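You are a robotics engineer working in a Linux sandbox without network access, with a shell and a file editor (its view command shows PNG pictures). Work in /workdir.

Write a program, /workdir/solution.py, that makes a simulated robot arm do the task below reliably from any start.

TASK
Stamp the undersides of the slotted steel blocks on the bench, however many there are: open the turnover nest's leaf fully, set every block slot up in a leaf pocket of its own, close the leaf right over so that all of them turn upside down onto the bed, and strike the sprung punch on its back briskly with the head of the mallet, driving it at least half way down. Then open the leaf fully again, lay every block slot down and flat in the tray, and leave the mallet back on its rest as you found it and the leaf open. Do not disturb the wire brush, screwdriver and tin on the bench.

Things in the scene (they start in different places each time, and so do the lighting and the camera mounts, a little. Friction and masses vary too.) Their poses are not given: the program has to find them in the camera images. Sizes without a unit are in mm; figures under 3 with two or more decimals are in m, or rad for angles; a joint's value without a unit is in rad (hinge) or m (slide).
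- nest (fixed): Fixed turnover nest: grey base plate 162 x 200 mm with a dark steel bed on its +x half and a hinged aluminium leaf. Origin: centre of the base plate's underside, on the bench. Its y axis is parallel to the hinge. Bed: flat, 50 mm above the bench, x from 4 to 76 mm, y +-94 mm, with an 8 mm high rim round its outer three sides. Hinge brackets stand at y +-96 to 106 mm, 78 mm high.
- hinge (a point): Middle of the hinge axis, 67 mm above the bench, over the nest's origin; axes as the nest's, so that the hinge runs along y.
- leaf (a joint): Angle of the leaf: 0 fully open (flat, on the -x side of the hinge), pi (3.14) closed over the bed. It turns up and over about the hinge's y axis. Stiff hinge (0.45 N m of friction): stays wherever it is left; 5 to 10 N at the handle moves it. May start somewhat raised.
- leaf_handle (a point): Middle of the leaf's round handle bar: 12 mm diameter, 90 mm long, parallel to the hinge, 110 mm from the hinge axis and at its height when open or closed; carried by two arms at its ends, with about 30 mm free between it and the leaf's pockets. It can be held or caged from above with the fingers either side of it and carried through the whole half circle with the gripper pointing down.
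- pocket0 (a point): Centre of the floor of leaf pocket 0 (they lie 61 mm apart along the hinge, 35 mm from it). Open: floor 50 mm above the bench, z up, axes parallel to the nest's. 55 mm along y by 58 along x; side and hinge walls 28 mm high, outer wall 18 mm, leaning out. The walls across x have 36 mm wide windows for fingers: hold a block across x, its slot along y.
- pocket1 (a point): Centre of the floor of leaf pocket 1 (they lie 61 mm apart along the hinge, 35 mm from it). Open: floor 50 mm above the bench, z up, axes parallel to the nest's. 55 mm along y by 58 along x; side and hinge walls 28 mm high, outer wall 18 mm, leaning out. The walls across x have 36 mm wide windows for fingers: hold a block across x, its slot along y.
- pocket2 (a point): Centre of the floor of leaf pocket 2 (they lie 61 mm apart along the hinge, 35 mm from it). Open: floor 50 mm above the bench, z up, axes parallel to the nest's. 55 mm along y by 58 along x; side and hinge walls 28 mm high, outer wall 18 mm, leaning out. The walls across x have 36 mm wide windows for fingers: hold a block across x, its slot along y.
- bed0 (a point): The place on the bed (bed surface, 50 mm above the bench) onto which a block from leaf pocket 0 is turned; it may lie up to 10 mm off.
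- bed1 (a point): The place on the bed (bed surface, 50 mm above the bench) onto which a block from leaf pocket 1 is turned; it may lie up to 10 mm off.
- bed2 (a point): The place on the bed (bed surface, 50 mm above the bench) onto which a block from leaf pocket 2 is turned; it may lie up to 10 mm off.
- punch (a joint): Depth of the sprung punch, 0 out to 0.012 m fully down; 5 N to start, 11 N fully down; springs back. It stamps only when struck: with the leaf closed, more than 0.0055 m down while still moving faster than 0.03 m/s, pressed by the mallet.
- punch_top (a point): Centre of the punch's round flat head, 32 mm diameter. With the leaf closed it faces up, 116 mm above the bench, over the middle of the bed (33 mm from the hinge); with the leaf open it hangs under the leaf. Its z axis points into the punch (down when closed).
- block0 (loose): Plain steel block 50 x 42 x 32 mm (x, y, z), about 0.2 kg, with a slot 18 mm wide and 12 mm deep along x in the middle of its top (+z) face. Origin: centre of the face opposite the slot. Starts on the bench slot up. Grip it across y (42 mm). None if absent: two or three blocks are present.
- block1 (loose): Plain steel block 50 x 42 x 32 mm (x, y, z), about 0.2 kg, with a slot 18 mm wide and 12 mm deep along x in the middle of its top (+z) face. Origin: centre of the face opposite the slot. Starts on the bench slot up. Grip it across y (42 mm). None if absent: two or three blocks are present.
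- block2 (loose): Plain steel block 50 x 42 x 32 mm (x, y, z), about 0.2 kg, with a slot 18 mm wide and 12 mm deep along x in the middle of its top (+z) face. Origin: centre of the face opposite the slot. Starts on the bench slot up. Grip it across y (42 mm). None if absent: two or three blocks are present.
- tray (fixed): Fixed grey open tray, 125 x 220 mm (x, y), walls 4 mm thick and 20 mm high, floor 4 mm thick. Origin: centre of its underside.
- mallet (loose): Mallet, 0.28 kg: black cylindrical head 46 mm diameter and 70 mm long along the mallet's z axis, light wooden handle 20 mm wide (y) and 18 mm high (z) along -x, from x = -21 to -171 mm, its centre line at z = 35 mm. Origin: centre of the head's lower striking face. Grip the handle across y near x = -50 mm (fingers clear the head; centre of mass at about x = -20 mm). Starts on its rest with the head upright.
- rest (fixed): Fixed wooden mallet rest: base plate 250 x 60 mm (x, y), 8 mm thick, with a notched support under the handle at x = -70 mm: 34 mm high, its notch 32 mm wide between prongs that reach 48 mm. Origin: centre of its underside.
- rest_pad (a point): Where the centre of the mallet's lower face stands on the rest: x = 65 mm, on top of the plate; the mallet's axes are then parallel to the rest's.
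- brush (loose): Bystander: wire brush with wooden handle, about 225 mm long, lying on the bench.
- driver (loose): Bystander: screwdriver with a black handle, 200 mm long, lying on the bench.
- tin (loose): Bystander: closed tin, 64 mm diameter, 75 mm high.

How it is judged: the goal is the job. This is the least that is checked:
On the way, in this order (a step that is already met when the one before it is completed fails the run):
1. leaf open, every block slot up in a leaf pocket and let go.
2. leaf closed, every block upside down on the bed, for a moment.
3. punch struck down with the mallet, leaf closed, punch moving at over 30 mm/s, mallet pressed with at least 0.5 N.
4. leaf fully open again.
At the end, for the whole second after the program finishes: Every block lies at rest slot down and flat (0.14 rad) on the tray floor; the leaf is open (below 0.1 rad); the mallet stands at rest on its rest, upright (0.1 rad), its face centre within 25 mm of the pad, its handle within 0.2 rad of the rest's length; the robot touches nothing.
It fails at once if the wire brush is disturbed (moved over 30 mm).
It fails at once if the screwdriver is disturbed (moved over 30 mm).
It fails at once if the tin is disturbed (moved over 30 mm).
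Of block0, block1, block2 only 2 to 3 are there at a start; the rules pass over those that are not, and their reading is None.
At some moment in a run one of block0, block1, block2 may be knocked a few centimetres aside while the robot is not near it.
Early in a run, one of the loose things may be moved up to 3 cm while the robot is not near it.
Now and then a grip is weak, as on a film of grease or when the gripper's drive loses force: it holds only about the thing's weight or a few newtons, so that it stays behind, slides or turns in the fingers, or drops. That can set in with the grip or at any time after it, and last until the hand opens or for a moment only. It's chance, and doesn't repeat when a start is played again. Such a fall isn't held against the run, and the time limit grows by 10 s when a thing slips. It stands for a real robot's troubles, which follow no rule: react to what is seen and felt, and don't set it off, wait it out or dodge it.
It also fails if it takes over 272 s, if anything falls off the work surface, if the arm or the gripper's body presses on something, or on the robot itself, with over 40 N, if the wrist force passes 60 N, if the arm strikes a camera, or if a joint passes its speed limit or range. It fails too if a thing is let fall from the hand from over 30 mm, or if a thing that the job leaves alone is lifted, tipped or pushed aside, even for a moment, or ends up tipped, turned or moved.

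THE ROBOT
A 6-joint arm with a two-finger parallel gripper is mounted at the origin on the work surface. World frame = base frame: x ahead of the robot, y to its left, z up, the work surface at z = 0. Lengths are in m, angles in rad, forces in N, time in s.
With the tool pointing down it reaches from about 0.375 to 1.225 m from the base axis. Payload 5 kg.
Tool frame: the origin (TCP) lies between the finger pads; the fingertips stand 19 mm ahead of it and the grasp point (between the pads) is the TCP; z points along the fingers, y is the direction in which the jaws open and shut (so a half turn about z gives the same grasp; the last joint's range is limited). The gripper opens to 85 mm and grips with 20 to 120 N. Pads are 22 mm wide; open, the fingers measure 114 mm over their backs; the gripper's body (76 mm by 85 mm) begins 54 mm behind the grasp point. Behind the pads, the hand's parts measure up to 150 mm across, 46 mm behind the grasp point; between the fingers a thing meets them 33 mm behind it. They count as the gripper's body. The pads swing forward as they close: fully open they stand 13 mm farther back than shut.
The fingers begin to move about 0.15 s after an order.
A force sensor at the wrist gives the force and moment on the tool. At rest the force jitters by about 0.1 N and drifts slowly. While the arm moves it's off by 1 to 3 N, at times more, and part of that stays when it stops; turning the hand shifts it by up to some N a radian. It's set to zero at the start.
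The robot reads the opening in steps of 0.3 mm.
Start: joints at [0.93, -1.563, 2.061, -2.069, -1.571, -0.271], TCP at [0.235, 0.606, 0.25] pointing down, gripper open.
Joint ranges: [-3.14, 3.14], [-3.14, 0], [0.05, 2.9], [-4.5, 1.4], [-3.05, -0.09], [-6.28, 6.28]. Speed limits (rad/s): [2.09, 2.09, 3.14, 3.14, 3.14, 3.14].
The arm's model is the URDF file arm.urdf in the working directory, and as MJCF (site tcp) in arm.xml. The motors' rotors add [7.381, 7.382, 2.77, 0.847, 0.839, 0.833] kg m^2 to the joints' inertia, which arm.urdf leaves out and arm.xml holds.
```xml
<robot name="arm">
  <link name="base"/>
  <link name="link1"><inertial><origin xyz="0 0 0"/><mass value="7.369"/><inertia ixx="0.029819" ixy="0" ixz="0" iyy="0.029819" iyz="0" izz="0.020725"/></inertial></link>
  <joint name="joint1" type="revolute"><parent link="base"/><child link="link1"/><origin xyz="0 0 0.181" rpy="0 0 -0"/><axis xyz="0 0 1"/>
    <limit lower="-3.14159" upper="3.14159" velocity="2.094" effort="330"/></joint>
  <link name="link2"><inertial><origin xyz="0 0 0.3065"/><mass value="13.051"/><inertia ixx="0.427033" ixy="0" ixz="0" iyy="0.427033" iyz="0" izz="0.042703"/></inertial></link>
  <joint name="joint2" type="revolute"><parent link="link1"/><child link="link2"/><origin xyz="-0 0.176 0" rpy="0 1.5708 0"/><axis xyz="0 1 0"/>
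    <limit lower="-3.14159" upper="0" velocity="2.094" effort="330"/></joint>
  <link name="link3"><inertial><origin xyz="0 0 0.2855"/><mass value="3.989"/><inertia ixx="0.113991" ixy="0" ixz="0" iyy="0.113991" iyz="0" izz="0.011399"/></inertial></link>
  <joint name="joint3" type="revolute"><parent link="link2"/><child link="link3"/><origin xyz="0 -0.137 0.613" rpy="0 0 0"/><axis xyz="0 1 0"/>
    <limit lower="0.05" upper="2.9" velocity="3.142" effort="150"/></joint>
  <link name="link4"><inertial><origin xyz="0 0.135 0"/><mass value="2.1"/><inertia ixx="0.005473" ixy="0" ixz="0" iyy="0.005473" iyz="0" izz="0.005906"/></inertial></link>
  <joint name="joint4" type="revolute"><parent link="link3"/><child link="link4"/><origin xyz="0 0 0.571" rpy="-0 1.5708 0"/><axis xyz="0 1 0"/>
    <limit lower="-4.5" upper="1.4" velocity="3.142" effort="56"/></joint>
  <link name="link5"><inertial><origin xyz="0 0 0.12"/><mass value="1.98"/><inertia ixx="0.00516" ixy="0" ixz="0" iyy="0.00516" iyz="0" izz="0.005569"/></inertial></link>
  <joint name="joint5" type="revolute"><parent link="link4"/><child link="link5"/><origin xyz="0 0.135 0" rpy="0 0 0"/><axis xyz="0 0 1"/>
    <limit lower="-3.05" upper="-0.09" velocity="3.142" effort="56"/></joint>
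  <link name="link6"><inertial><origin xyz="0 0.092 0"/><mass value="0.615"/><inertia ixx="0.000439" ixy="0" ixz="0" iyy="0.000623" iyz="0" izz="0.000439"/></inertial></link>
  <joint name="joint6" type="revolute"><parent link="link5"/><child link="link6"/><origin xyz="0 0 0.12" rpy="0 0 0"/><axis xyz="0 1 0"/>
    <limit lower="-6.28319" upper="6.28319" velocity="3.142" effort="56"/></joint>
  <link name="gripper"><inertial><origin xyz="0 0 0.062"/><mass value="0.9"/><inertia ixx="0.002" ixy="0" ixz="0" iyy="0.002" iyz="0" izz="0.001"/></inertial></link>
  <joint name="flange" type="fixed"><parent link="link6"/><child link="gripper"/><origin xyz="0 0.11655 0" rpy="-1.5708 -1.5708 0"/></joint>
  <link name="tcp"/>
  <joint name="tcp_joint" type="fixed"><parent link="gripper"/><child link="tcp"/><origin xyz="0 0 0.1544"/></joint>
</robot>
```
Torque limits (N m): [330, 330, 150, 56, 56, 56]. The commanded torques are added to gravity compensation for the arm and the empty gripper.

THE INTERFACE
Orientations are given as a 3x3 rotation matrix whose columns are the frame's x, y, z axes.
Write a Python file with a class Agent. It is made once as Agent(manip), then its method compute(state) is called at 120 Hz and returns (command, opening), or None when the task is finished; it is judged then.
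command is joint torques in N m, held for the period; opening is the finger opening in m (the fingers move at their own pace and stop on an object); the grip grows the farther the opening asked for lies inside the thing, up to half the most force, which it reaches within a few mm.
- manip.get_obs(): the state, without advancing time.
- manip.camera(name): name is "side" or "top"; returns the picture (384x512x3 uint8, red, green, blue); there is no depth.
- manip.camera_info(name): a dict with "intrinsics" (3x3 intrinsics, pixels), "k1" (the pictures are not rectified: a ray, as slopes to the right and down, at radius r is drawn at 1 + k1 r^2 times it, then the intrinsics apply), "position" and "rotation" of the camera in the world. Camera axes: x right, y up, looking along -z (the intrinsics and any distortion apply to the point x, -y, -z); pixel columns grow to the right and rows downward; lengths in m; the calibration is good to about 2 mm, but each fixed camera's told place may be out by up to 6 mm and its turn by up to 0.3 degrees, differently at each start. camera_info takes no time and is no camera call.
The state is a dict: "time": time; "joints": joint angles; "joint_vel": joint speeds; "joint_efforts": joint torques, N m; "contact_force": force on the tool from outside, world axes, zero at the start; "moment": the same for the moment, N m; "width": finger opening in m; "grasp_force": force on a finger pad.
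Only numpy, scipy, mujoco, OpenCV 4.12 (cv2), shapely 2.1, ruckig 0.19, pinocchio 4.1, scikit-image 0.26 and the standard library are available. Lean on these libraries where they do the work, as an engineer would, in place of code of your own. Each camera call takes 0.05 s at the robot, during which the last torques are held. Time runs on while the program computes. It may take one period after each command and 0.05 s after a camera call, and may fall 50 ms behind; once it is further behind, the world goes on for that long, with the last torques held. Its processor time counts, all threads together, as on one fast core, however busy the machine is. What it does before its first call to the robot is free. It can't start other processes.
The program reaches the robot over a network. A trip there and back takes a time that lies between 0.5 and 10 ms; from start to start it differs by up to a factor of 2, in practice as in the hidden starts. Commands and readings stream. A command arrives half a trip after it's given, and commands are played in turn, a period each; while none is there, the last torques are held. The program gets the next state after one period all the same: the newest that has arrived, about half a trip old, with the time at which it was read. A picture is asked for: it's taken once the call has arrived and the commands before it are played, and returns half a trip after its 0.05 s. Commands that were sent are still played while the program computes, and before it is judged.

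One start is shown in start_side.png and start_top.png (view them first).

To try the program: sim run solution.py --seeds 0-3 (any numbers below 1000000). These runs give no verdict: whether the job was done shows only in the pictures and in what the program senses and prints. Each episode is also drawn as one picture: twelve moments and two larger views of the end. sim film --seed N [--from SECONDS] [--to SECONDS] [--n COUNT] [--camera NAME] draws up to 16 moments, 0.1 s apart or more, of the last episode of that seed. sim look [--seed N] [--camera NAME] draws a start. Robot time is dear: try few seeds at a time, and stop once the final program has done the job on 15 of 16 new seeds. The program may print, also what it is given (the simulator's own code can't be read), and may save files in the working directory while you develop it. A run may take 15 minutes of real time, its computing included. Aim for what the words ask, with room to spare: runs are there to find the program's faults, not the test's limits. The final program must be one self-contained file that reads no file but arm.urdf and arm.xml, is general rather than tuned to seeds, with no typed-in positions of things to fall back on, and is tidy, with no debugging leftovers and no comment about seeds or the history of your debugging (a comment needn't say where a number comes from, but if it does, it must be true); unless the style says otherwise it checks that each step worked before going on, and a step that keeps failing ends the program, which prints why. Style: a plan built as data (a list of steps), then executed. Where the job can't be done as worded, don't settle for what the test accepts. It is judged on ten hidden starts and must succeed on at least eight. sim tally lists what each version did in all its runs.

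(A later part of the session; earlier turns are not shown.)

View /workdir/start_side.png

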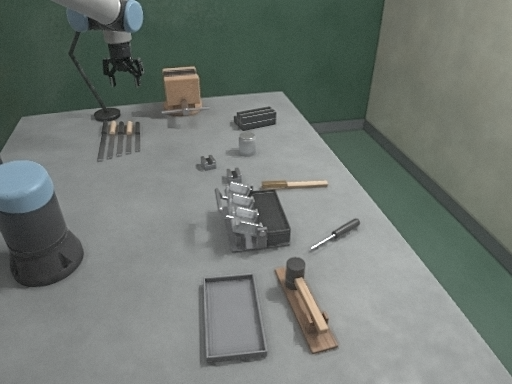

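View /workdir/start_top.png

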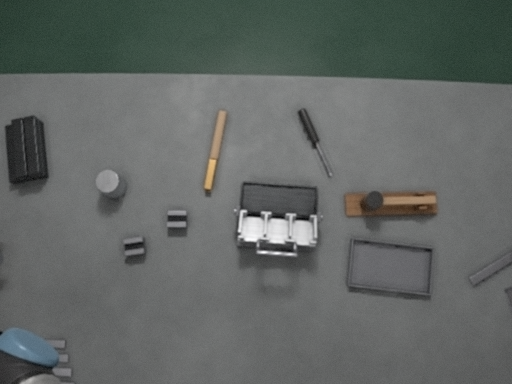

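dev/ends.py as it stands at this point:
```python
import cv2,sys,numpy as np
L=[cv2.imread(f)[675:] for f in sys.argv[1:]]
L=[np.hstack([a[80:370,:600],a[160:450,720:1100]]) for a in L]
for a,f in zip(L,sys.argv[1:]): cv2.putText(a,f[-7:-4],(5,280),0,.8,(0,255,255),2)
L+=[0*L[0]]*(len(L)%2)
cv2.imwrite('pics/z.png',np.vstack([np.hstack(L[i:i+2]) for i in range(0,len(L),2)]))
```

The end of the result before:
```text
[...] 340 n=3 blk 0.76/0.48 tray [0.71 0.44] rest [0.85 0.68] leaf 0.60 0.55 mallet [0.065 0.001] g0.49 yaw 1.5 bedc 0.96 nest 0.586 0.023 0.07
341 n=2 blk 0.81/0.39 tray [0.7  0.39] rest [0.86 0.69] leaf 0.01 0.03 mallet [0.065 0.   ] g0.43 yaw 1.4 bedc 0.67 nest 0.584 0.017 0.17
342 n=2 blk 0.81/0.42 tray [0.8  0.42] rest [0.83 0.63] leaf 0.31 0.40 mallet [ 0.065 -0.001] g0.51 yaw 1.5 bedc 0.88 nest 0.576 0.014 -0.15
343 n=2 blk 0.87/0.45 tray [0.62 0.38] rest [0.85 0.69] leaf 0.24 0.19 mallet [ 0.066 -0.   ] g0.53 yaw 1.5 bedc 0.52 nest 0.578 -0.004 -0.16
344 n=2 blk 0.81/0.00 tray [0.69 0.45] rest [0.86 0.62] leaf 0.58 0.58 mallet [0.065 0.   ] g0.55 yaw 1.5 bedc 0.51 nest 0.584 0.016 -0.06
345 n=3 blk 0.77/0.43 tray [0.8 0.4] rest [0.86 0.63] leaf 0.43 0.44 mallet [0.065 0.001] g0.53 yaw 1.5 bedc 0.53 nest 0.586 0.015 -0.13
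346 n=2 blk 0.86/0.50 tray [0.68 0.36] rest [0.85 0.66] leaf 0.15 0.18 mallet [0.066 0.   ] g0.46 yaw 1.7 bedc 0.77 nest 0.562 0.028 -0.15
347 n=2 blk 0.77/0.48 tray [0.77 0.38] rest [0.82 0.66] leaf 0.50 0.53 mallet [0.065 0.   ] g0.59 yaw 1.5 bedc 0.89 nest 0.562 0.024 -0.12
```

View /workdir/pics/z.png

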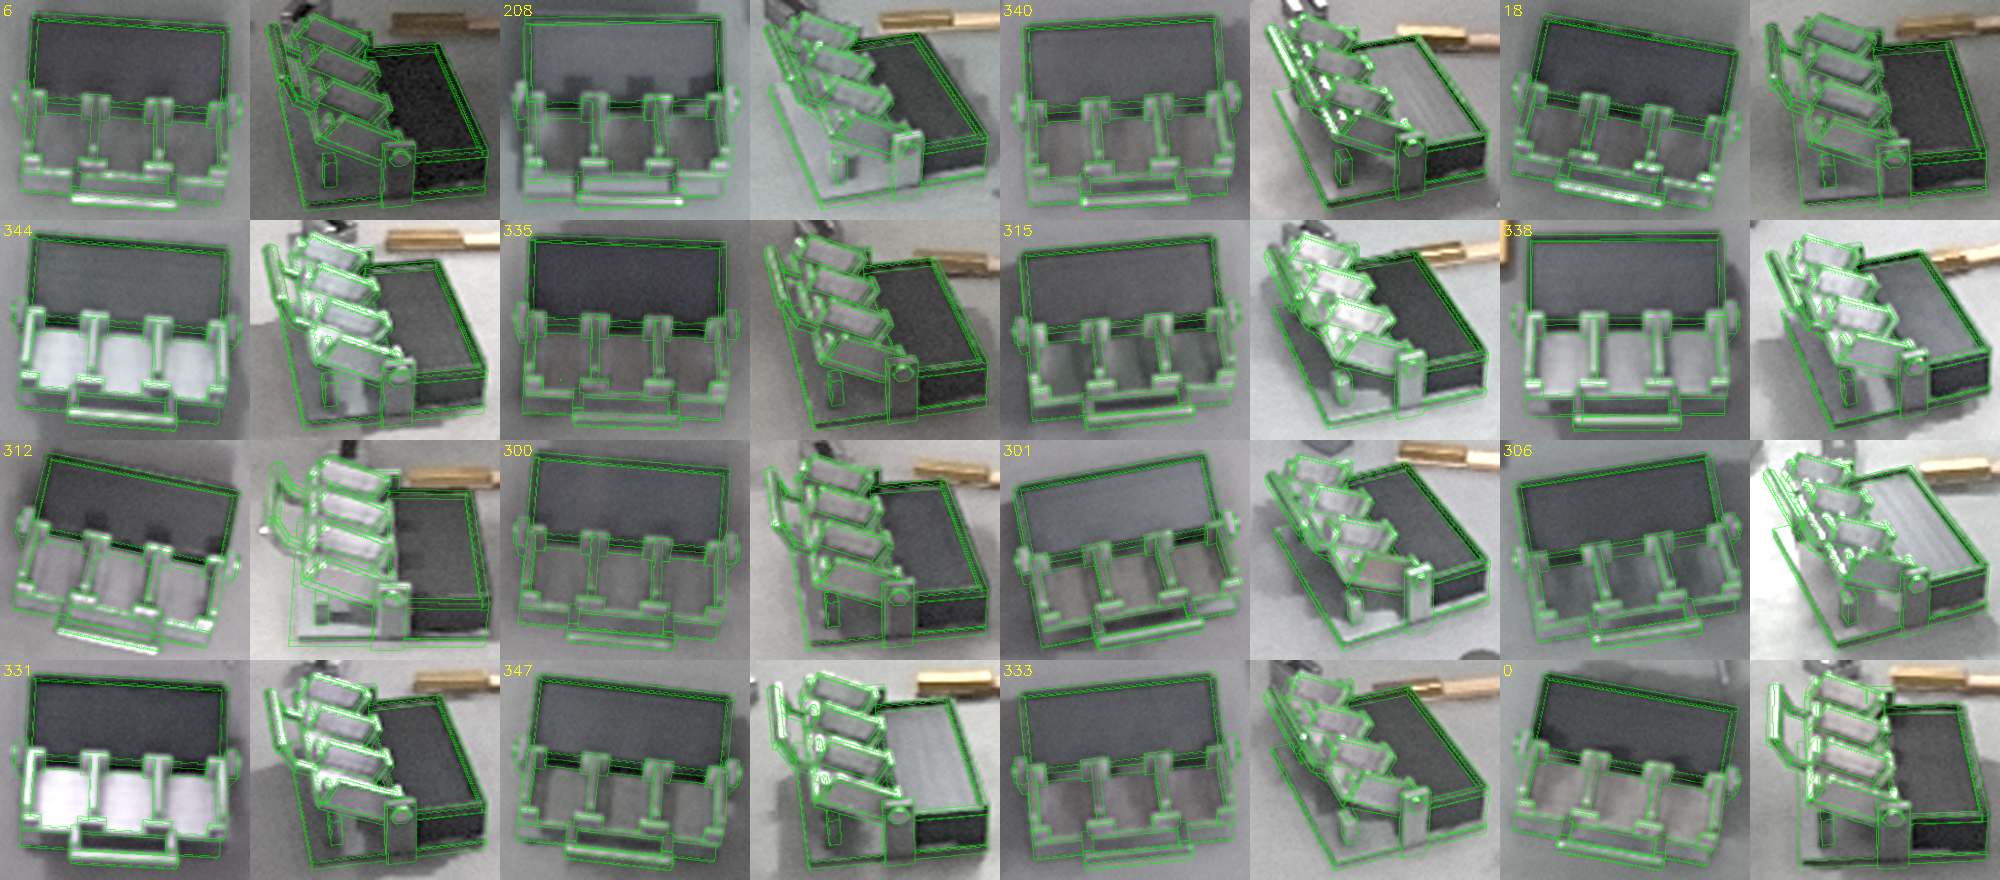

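```bash
cd /workdir && md5sum solution.py > data/final.md5; sim run solution.py --seeds 208 | grep -v ': done$'; sim run solution.py --seeds 400-402 > data/g400.txt; grep -v ': done$' data/g400.txt; python dev/ends.py $(ls -t pics/film_*_208.png | head -1) pics/film_*_40[0-2].png
```

View /workdir/pics/z.png

```text
seed 208: ran (196.51 s, 8.89 s of it while the program computed)
  peaks (forces smoothed over 0.04 s; joint_speed as a share of its limit): {'wrist_N': 27.96, 'joint_speed': 0.66}
  printed:
     77.3 s  close the leaf: the leaf's handle stops 25 mm short
    131.2 s  struck 10.1 mm deep, 0.11 m/s at half way, 9.2 N
    154.8 s  the grip gave way; gripping anew
    Finished: 3 blocks stamped and laid in the tray.
seed 208 drawn, picture: /workdir/pics/film_118_208.png
1 run
seed 400: ran (189.18 s, 8.57 s of it while the program computed)
  peaks (forces smoothed over 0.04 s; joint_speed as a share of its limit): {'wrist_N': 21.93, 'joint_speed': 0.68}
  printed:
     72.3 s  close the leaf: the leaf's handle stops 25 mm short
    125.7 s  struck 10.1 mm deep, 0.12 m/s at half way, 9.2 N
    Finished: 3 blocks stamped and laid in the tray.
seed 401: ran (155.69 s, 8.99 s of it while the program computed)
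  peaks (forces smoothed over 0.04 s; joint_speed as a share of its limit): {'wrist_N': 20.44, 'joint_speed': 0.68}
  printed:
     91.7 s  struck 10.1 mm deep, 0.12 m/s at half way, 9.2 N
    Finished: 3 blocks stamped and laid in the tray.
seed 402: ran (195.2 s, 9.21 s of it while the program computed)
  peaks (forces smoothed over 0.04 s; joint_speed as a share of its limit): {'wrist_N': 22.41, 'joint_speed': 0.69}
  printed:
     77.5 s  close the leaf: the leaf's handle stops 25 mm short
    131.2 s  struck 10.2 mm deep, 0.12 m/s at half way, 9.3 N
    Finished: 3 blocks stamped and laid in the tray.
seed 400 drawn, picture: /workdir/pics/film_121_400.png
seed 401 drawn, picture: /workdir/pics/film_121_401.png
seed 402 drawn, picture: /workdir/pics/film_121_402.png
3 run
```

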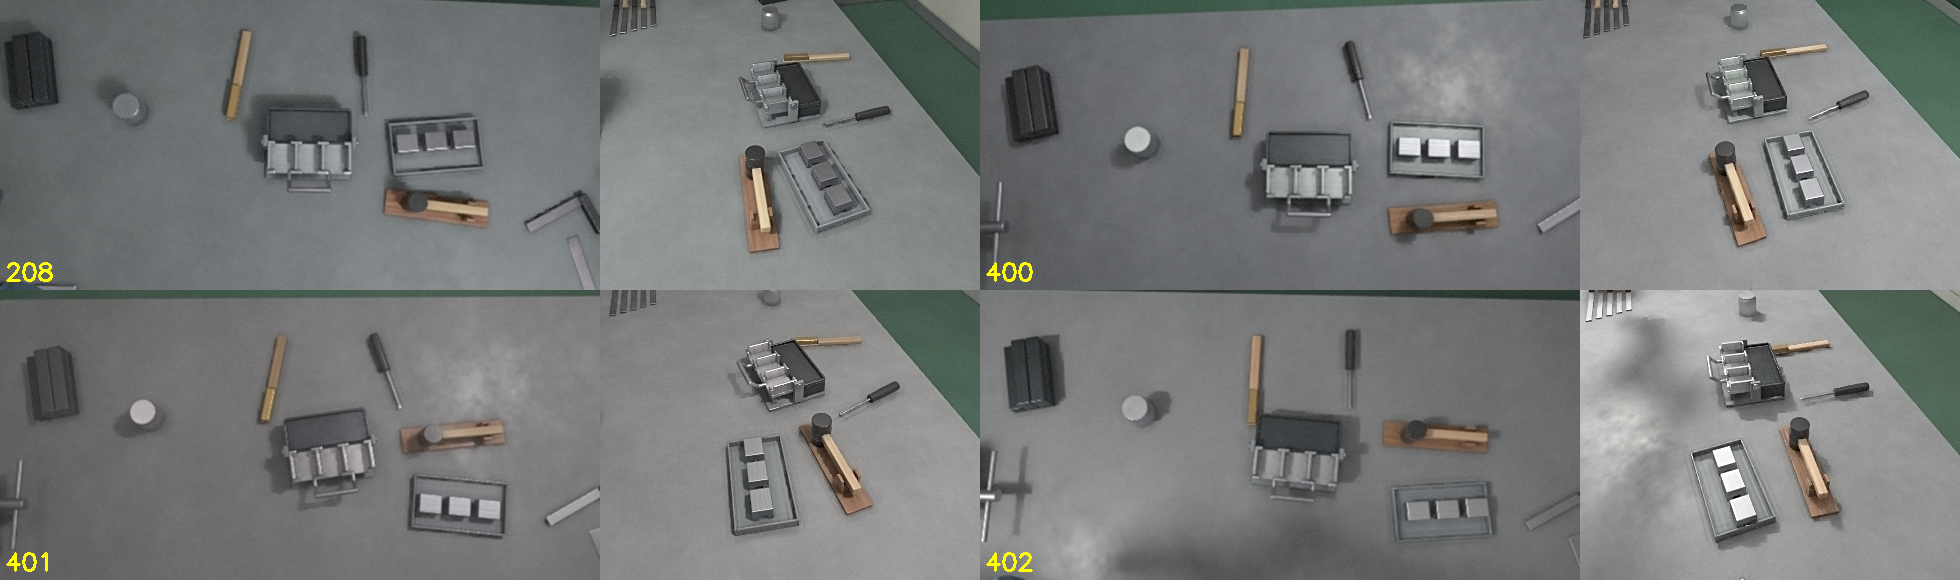

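```bash
cd /workdir && sim run solution.py --seeds 403-406 > data/g403.txt; grep -v ': done$' data/g403.txt; python dev/ends.py pics/film_*_40[3-6].png
```

View /workdir/pics/z.png

```text
seed 403: ran (162.97 s, 7.18 s of it while the program computed)
  peaks (forces smoothed over 0.04 s; joint_speed as a share of its limit): {'wrist_N': 21.1, 'joint_speed': 0.68}
  printed:
     64.4 s  close the leaf: the leaf's handle stops 24 mm short
    113.2 s  struck 10.1 mm deep, 0.12 m/s at half way, 9.0 N
    Finished: 2 blocks stamped and laid in the tray.
seed 404: ran (159.82 s, 7.36 s of it while the program computed)
  peaks (forces smoothed over 0.04 s; joint_speed as a share of its limit): {'wrist_N': 21.22, 'joint_speed': 0.68}
  printed:
     61.5 s  close the leaf: the leaf's handle stops 21 mm short
    110.7 s  struck 10.1 mm deep, 0.11 m/s at half way, 9.2 N
    Finished: 2 blocks stamped and laid in the tray.
seed 405: ran (176.76 s, 7.89 s of it while the program computed)
  peaks (forces smoothed over 0.04 s; joint_speed as a share of its limit): {'wrist_N': 19.54, 'joint_speed': 0.67}
  printed:
     44.5 s  the grip gave way; gripping anew
     45.8 s  the grip is weak; gripping anew
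     68.1 s  close the leaf: the leaf's handle stops 24 mm short
    113.2 s  the grip gave way; gripping anew
    118.9 s  struck 10.1 mm deep, 0.11 m/s at half way, 9.4 N
    Finished: 2 blocks stamped and laid in the tray.
seed 406: ran (165.97 s, 7.93 s of it while the program computed)
  peaks (forces smoothed over 0.04 s; joint_speed as a share of its limit): {'wrist_N': 20.93, 'joint_speed': 0.69}
  printed:
     65.3 s  close the leaf: the leaf's handle stops 25 mm short
    114.5 s  struck 10.0 mm deep, 0.11 m/s at half way, 9.1 N
    152.2 s  the grip gave way; gripping anew
    Finished: 2 blocks stamped and laid in the tray.
seed 403 drawn, picture: /workdir/pics/film_125_403.png
seed 404 drawn, picture: /workdir/pics/film_125_404.png
seed 405 drawn, picture: /workdir/pics/film_125_405.png
seed 406 drawn, picture: /workdir/pics/film_125_406.png
4 run
```

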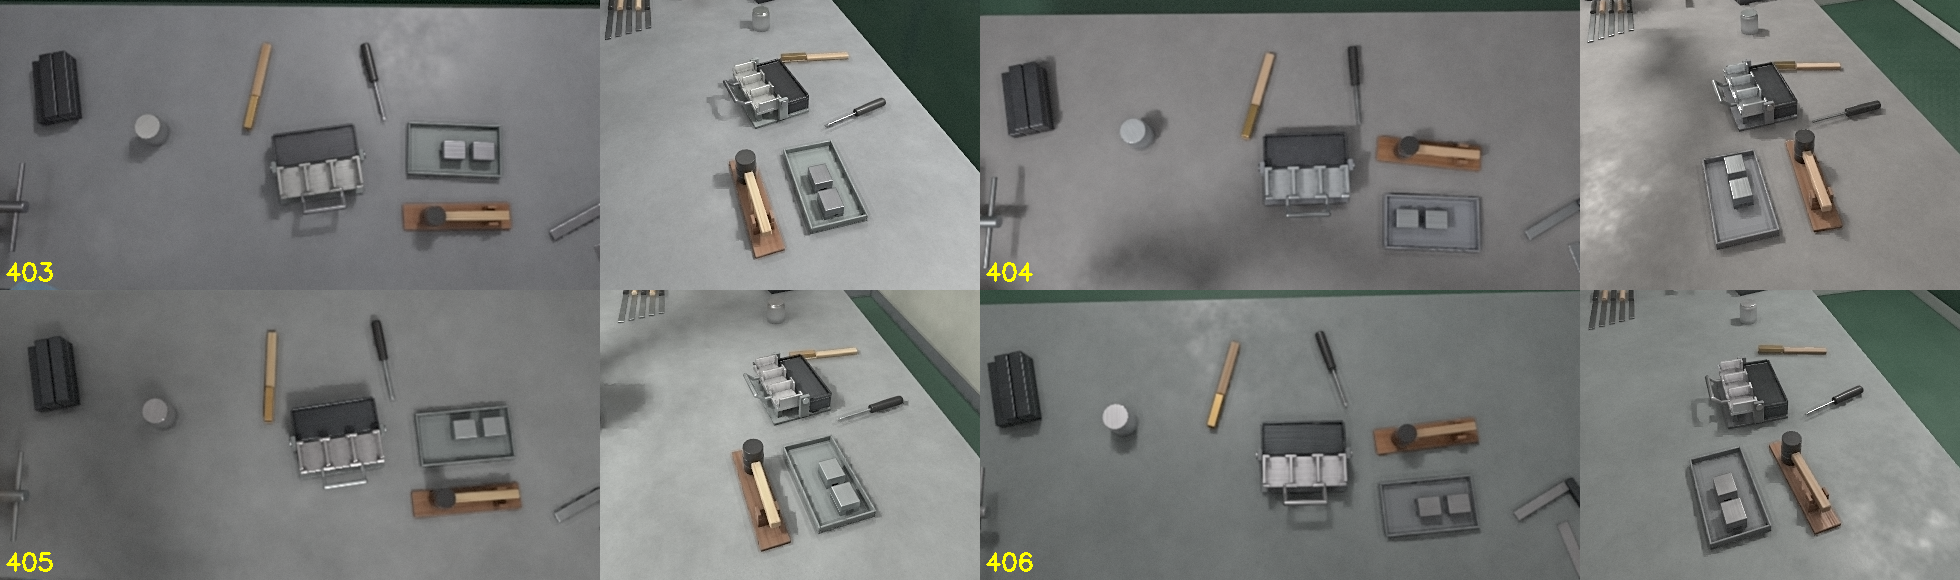

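```bash
cd /workdir && sim run solution.py --seeds 407-410 > data/g407.txt; grep -v ': done$' data/g407.txt; python dev/ends.py pics/film_*_40[7-9].png pics/film_*_410.png
```

View /workdir/pics/z.png

```text
seed 407: ran (124.87 s, 7.42 s of it while the program computed)
  peaks (forces smoothed over 0.04 s; joint_speed as a share of its limit): {'wrist_N': 21.36, 'joint_speed': 0.69}
  printed:
     38.9 s  the grip is weak; gripping anew
     75.6 s  struck 10.1 mm deep, 0.11 m/s at half way, 9.3 N
    Finished: 2 blocks stamped and laid in the tray.
seed 408: ran (195.18 s, 9.2 s of it while the program computed)
  peaks (forces smoothed over 0.04 s; joint_speed as a share of its limit): {'wrist_N': 22.45, 'joint_speed': 0.68}
  printed:
     76.6 s  close the leaf: the leaf's handle stops 24 mm short
    130.0 s  struck 10.2 mm deep, 0.12 m/s at half way, 9.3 N
    181.2 s  the grip gave way; gripping anew
    Finished: 3 blocks stamped and laid in the tray.
seed 409: ran (191.62 s, 10.31 s of it while the program computed)
  peaks (forces smoothed over 0.04 s; joint_speed as a share of its limit): {'wrist_N': 28.23, 'joint_speed': 0.68}
  printed:
     73.7 s  close the leaf: the leaf's handle stops 22 mm short
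    127.2 s  struck 10.1 mm deep, 0.12 m/s at half way, 9.0 N
    Finished: 3 blocks stamped and laid in the tray.
seed 410: ran (194.32 s, 8.97 s of it while the program computed)
  peaks (forces smoothed over 0.04 s; joint_speed as a share of its limit): {'wrist_N': 21.34, 'joint_speed': 0.67}
  printed:
     76.7 s  close the leaf: the leaf's handle stops 25 mm short
    130.6 s  struck 10.1 mm deep, 0.12 m/s at half way, 9.4 N
    Finished: 3 blocks stamped and laid in the tray.
seed 407 drawn, picture: /workdir/pics/film_129_407.png
seed 408 drawn, picture: /workdir/pics/film_129_408.png
seed 409 drawn, picture: /workdir/pics/film_129_409.png
seed 410 drawn, picture: /workdir/pics/film_129_410.png
4 run
```

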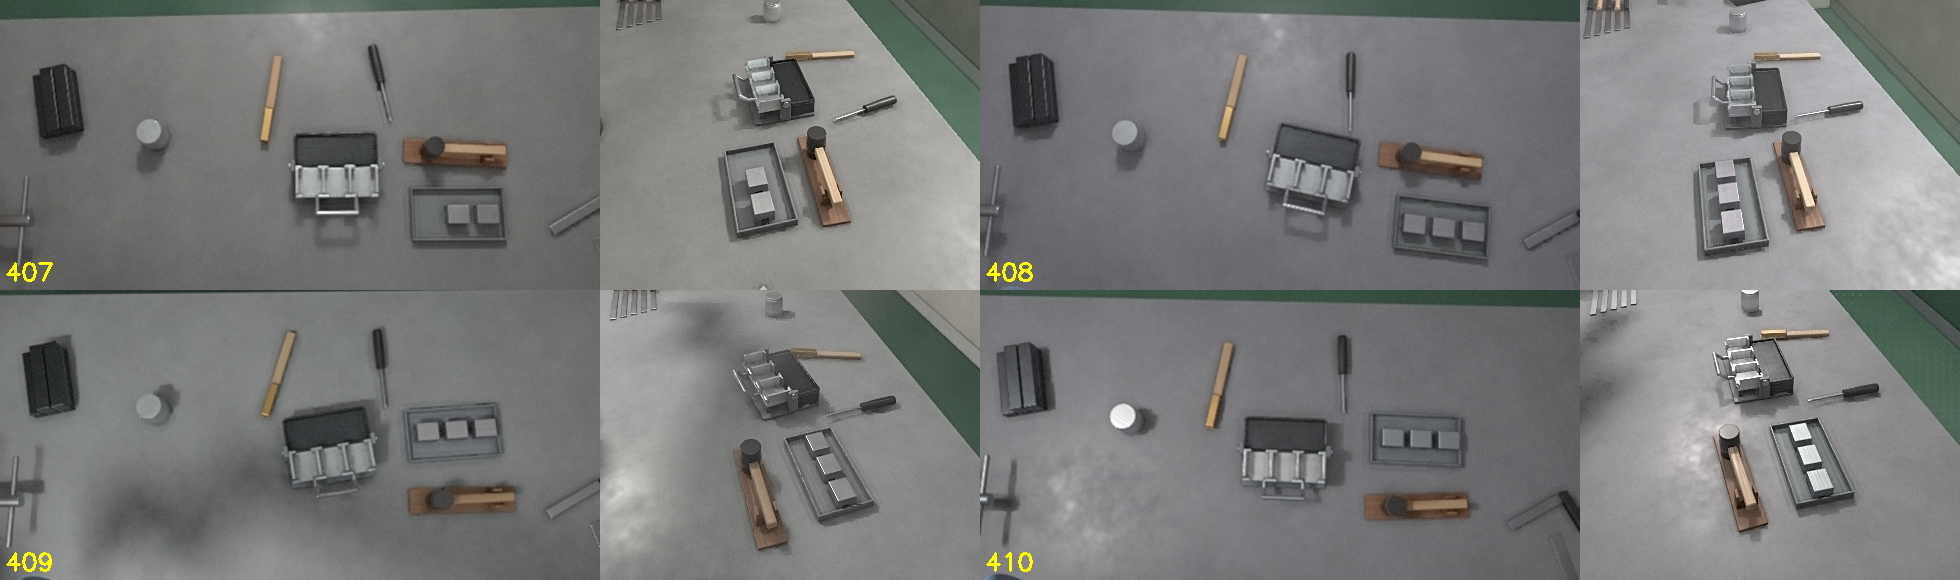

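```bash
cd /workdir && sim run solution.py --seeds 411-415 > data/g411.txt; grep -v ': done$' data/g411.txt; python dev/ends.py pics/film_*_41[1-5].png; md5sum -c data/final.md5; sim tally | tail -14
```

View /workdir/pics/z.png

```text
seed 411: ran (196.64 s, 9.46 s of it while the program computed)
  peaks (forces smoothed over 0.04 s; joint_speed as a share of its limit): {'wrist_N': 21.22, 'joint_speed': 0.68}
  printed:
     77.7 s  close the leaf: the leaf's handle stops 25 mm short
    132.3 s  struck 10.2 mm deep, 0.12 m/s at half way, 9.1 N
    Finished: 3 blocks stamped and laid in the tray.
seed 412: ran (172.88 s, 8.31 s of it while the program computed)
  peaks (forces smoothed over 0.04 s; joint_speed as a share of its limit): {'wrist_N': 21.08, 'joint_speed': 0.67}
  printed:
     65.4 s  close the leaf: the leaf's handle stops 24 mm short
    115.2 s  struck 10.2 mm deep, 0.12 m/s at half way, 8.7 N
    152.6 s  the grip gave way; gripping anew
    Finished: 2 blocks stamped and laid in the tray.
seed 413: ran (161.82 s, 7.77 s of it while the program computed)
  peaks (forces smoothed over 0.04 s; joint_speed as a share of its limit): {'wrist_N': 22.28, 'joint_speed': 0.68}
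  printed:
     63.5 s  close the leaf: the leaf's handle stops 25 mm short
    112.6 s  struck 10.1 mm deep, 0.11 m/s at half way, 9.1 N
    Finished: 2 blocks stamped and laid in the tray.
seed 414: ran (234.15 s, 18.4 s of it while the program computed)
  peaks (forces smoothed over 0.04 s; joint_speed as a share of its limit): {'wrist_N': 24.48, 'joint_speed': 0.68}
  printed:
     49.9 s  load block 2: the block does not go into the pocket
    114.3 s  close the leaf: the leaf's handle stops 25 mm short
    169.2 s  struck 10.1 mm deep, 0.11 m/s at half way, 9.2 N
    Finished: 3 blocks stamped and laid in the tray.
seed 415: ran (212.49 s, 8.68 s of it while the program computed)
  peaks (forces smoothed over 0.04 s; joint_speed as a share of its limit): {'wrist_N': 21.24, 'joint_speed': 0.67}
  printed:
     78.4 s  close the leaf: the leaf's handle stops 25 mm short
    132.7 s  struck 10.1 mm deep, 0.12 m/s at half way, 9.2 N
    139.1 s  put the mallet back: the mallet is not properly on its rest
    199.3 s  the grip gave way; gripping anew
    Finished: 3 blocks stamped and laid in the tray.
seed 411 drawn, picture: /workdir/pics/film_134_411.png
seed 412 drawn, picture: /workdir/pics/film_134_412.png
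seed 413 drawn, picture: /workdir/pics/film_134_413.png
seed 414 drawn, picture: /workdir/pics/film_134_414.png
seed 415 drawn, picture: /workdir/pics/film_134_415.png
5 run
solution.py: OK
versions 1-11: 38 runs
version 12, dev/try.py: 4 runs, on seeds 5-8; peak wrist force 23 N, highest fall 6 mm, largest shift of a thing to be left alone 0 mm
version 13, dev/try.py: 1 runs, on seeds 9; peak wrist force 17 N, highest fall 109 mm, largest shift of a thing to be left alone 0 mm
version 14, dev/try.py: 1 runs, on seeds 10; peak wrist force 21 N, highest fall 19 mm, largest shift of a thing to be left alone 0 mm
version 15, dev/try.py: 1 runs, on seeds 11; peak wrist force 64 N, highest fall 83 mm, largest shift of a thing to be left alone 0 mm
version 16, dev/try.py: 1 runs, on seeds 11; peak wrist force 24 N, highest fall 79 mm, largest shift of a thing to be left alone 0 mm
version 17, dev/try.py: 1 runs, on seeds 11; peak wrist force 24 N, highest fall 6 mm, largest shift of a thing to be left alone 0 mm
version 18, dev/try.py: 1 runs, on seeds 12; peak wrist force 27 N, highest fall 75 mm, largest shift of a thing to be left alone 0 mm
version 19, solution.py: 8 runs, on seeds 100-107; peak wrist force 22 N, highest fall 70 mm, largest shift of a thing to be left alone 0 mm
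version 20, dev/try.py: 1 runs, on seeds 107; peak wrist force 16 N, highest fall 0 mm, largest shift of a thing to be left alone 0 mm
version 21, solution.py: 12 runs, on seeds 200-211; peak wrist force 30 N, highest fall 5 mm, largest shift of a thing to be left alone 0 mm
version 22, dev/probe.py: 48 runs, on seeds 300-347; peak wrist force 0 N, highest fall 0 mm, largest shift of a thing to be left alone 0 mm
version 23, solution.py as it stands: 17 runs, on seeds 208,400-415; peak wrist force 28 N, highest fall 6 mm, largest shift of a thing to be left alone 0 mm
```

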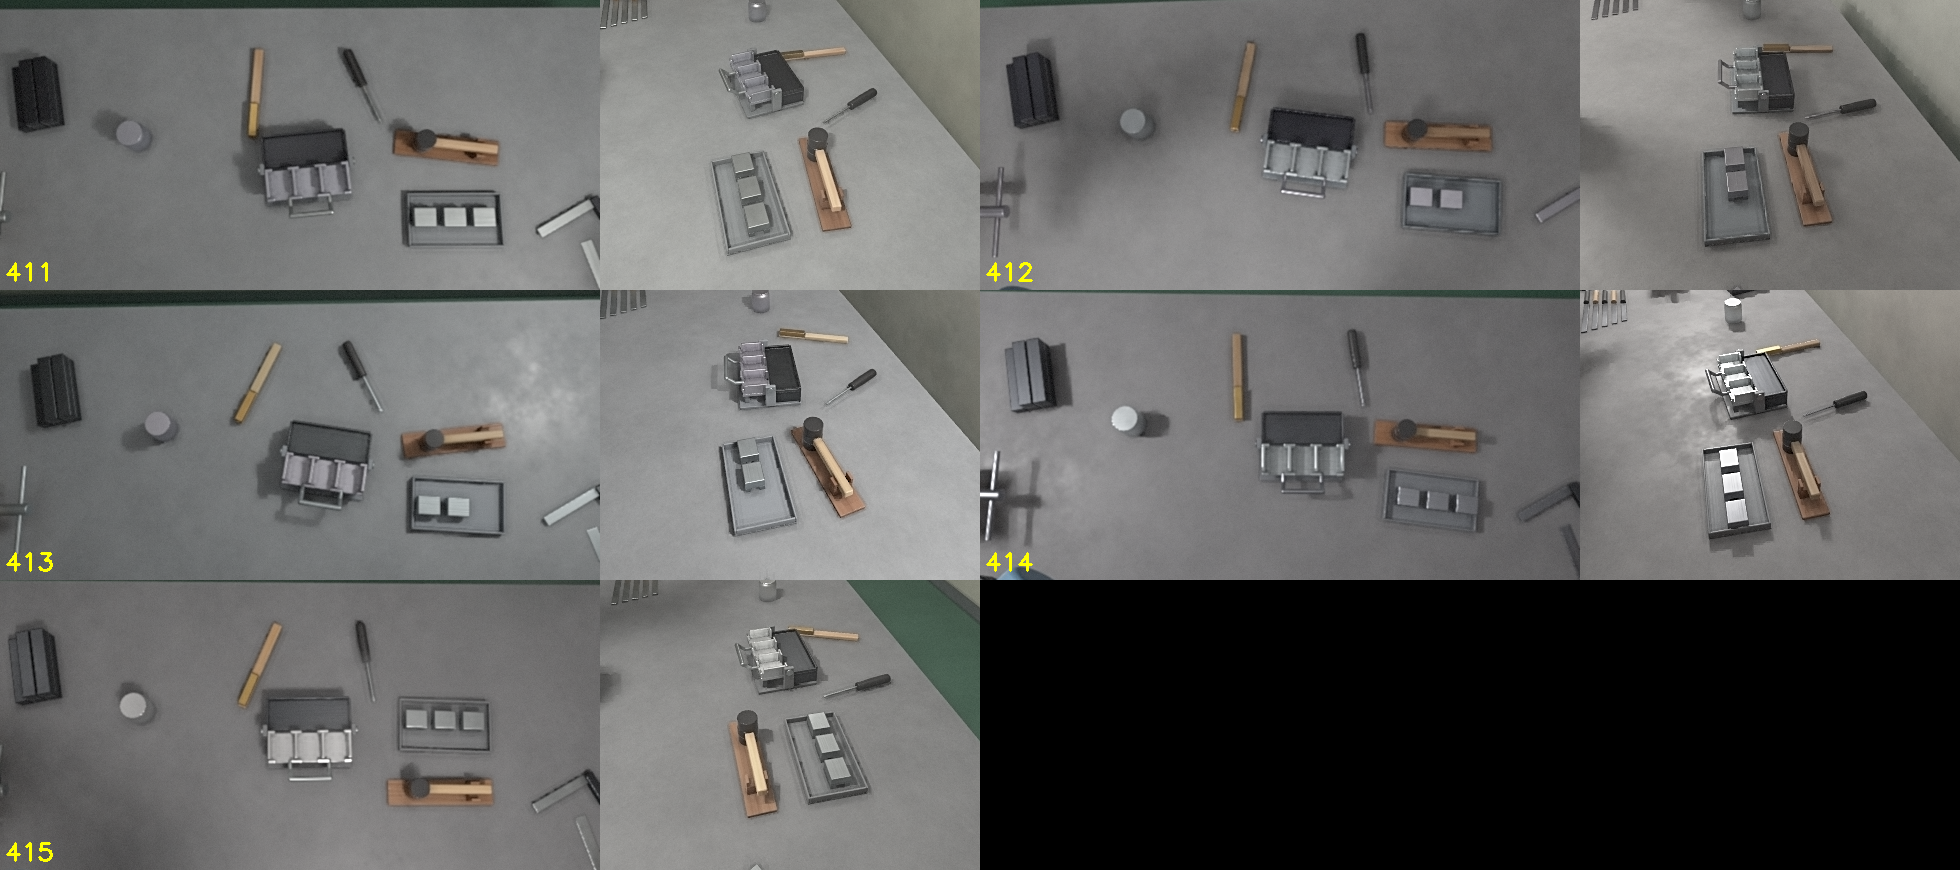

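```bash
cd /workdir && cp $(sim film --seed 414 --from 36 --to 90 --n 16 | sed 's/picture: //') pics/k414.png; cp $(sim film --seed 415 --from 132.5 --to 140 --n 16 | sed 's/picture: //') pics/k415.png; sed -n '/seed 414: ran/,/check the pockets/p' data/g411.txt; cat data/g4*.txt | grep -c 'gripping anew'; cat data/g4*.txt | grep -c 'mm short'; cat data/g4*.txt | grep -c Finished; grep -n -i 'seed\|debug\|open(' solution.py; rm -rf dev_debug_copy
```

View /workdir/pics/k414.png

View /workdir/pics/k415.png

```text
seed 414: ran (234.15 s, 18.4 s of it while the program computed)
  peaks (forces smoothed over 0.04 s; joint_speed as a share of its limit): {'wrist_N': 24.48, 'joint_speed': 0.68}
  printed:
      0.0 s  survey the bench: done
     14.5 s  touch the nest: done
     23.4 s  open the leaf: done
     35.7 s  load block 1: done
     49.9 s  load block 2: the block does not go into the pocket
     74.0 s  recover the block slot up: done
     85.5 s  load block 2: done
     98.2 s  load block 3: done
    100.7 s  check the pockets: done
8
14
16
```

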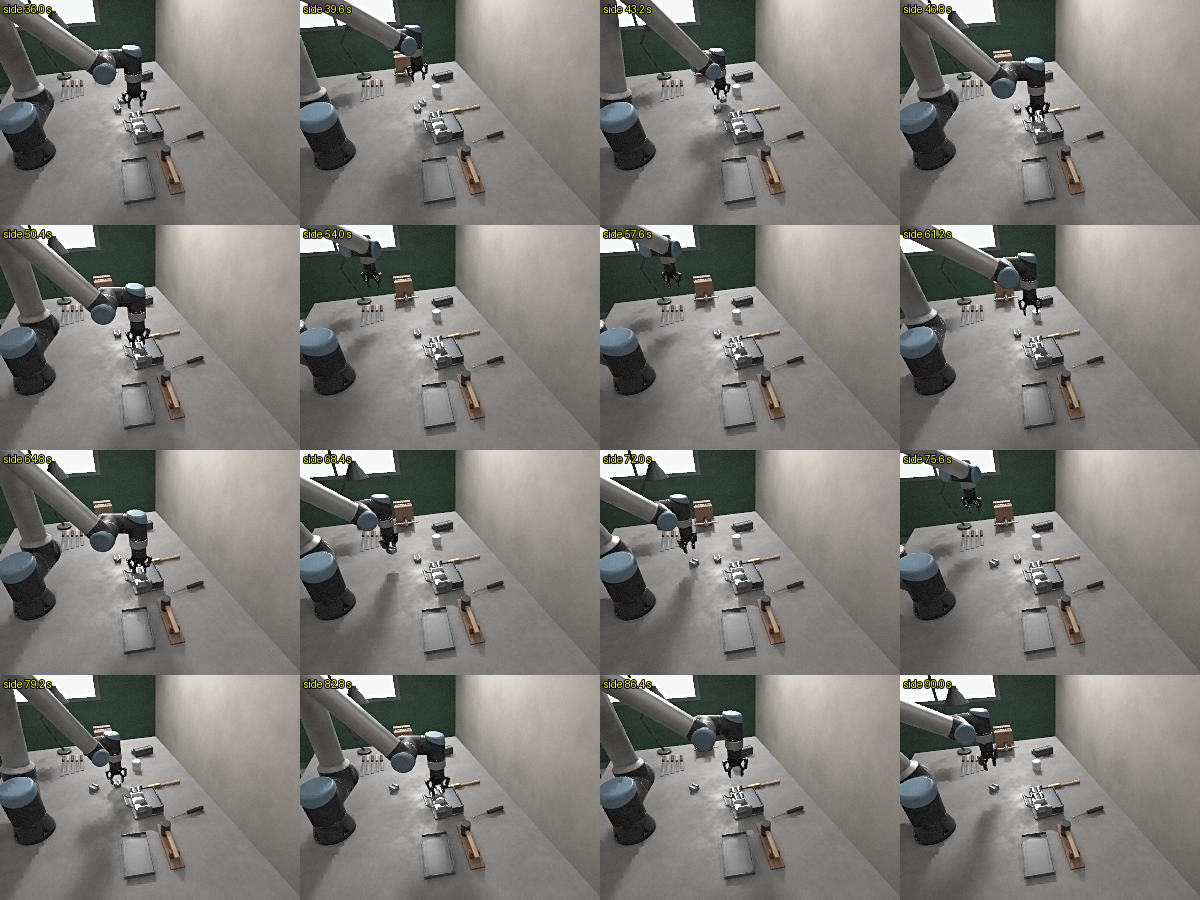

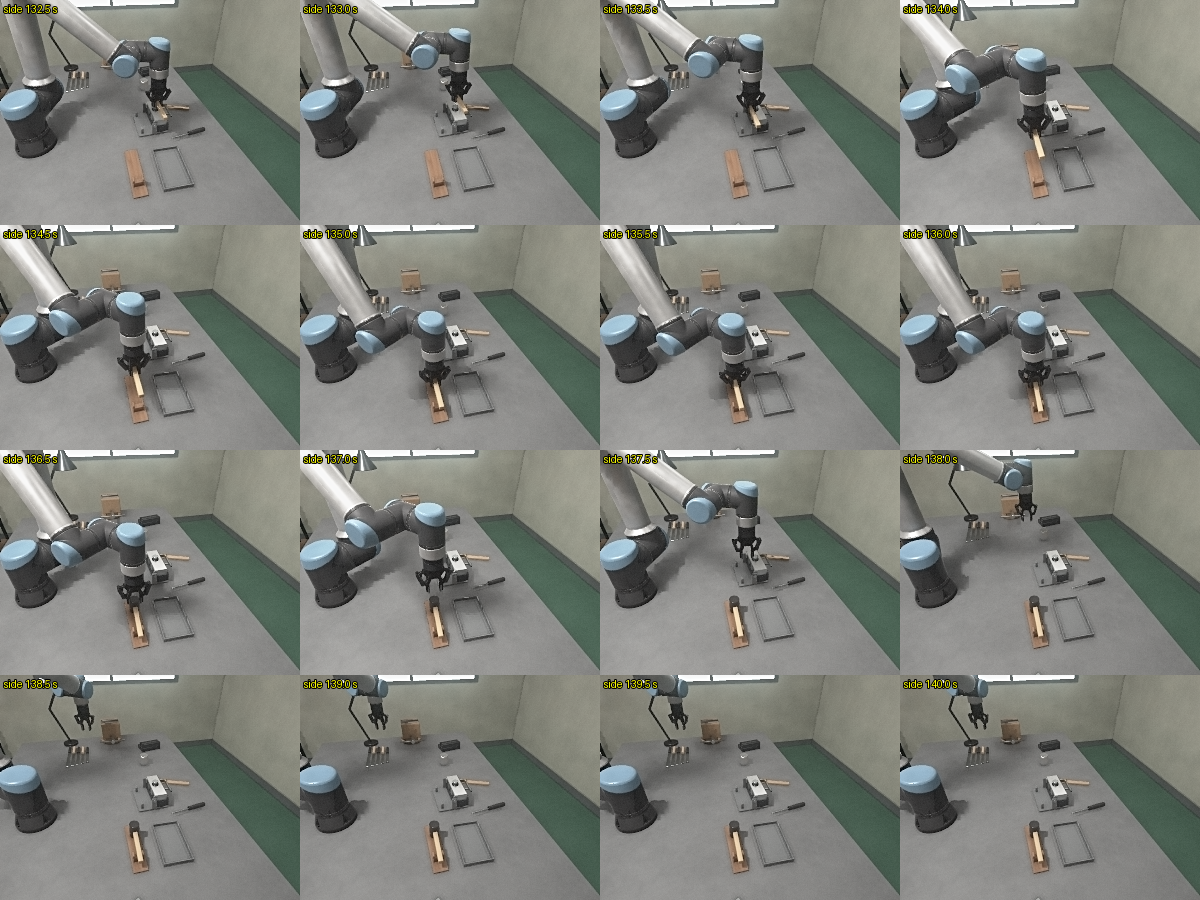

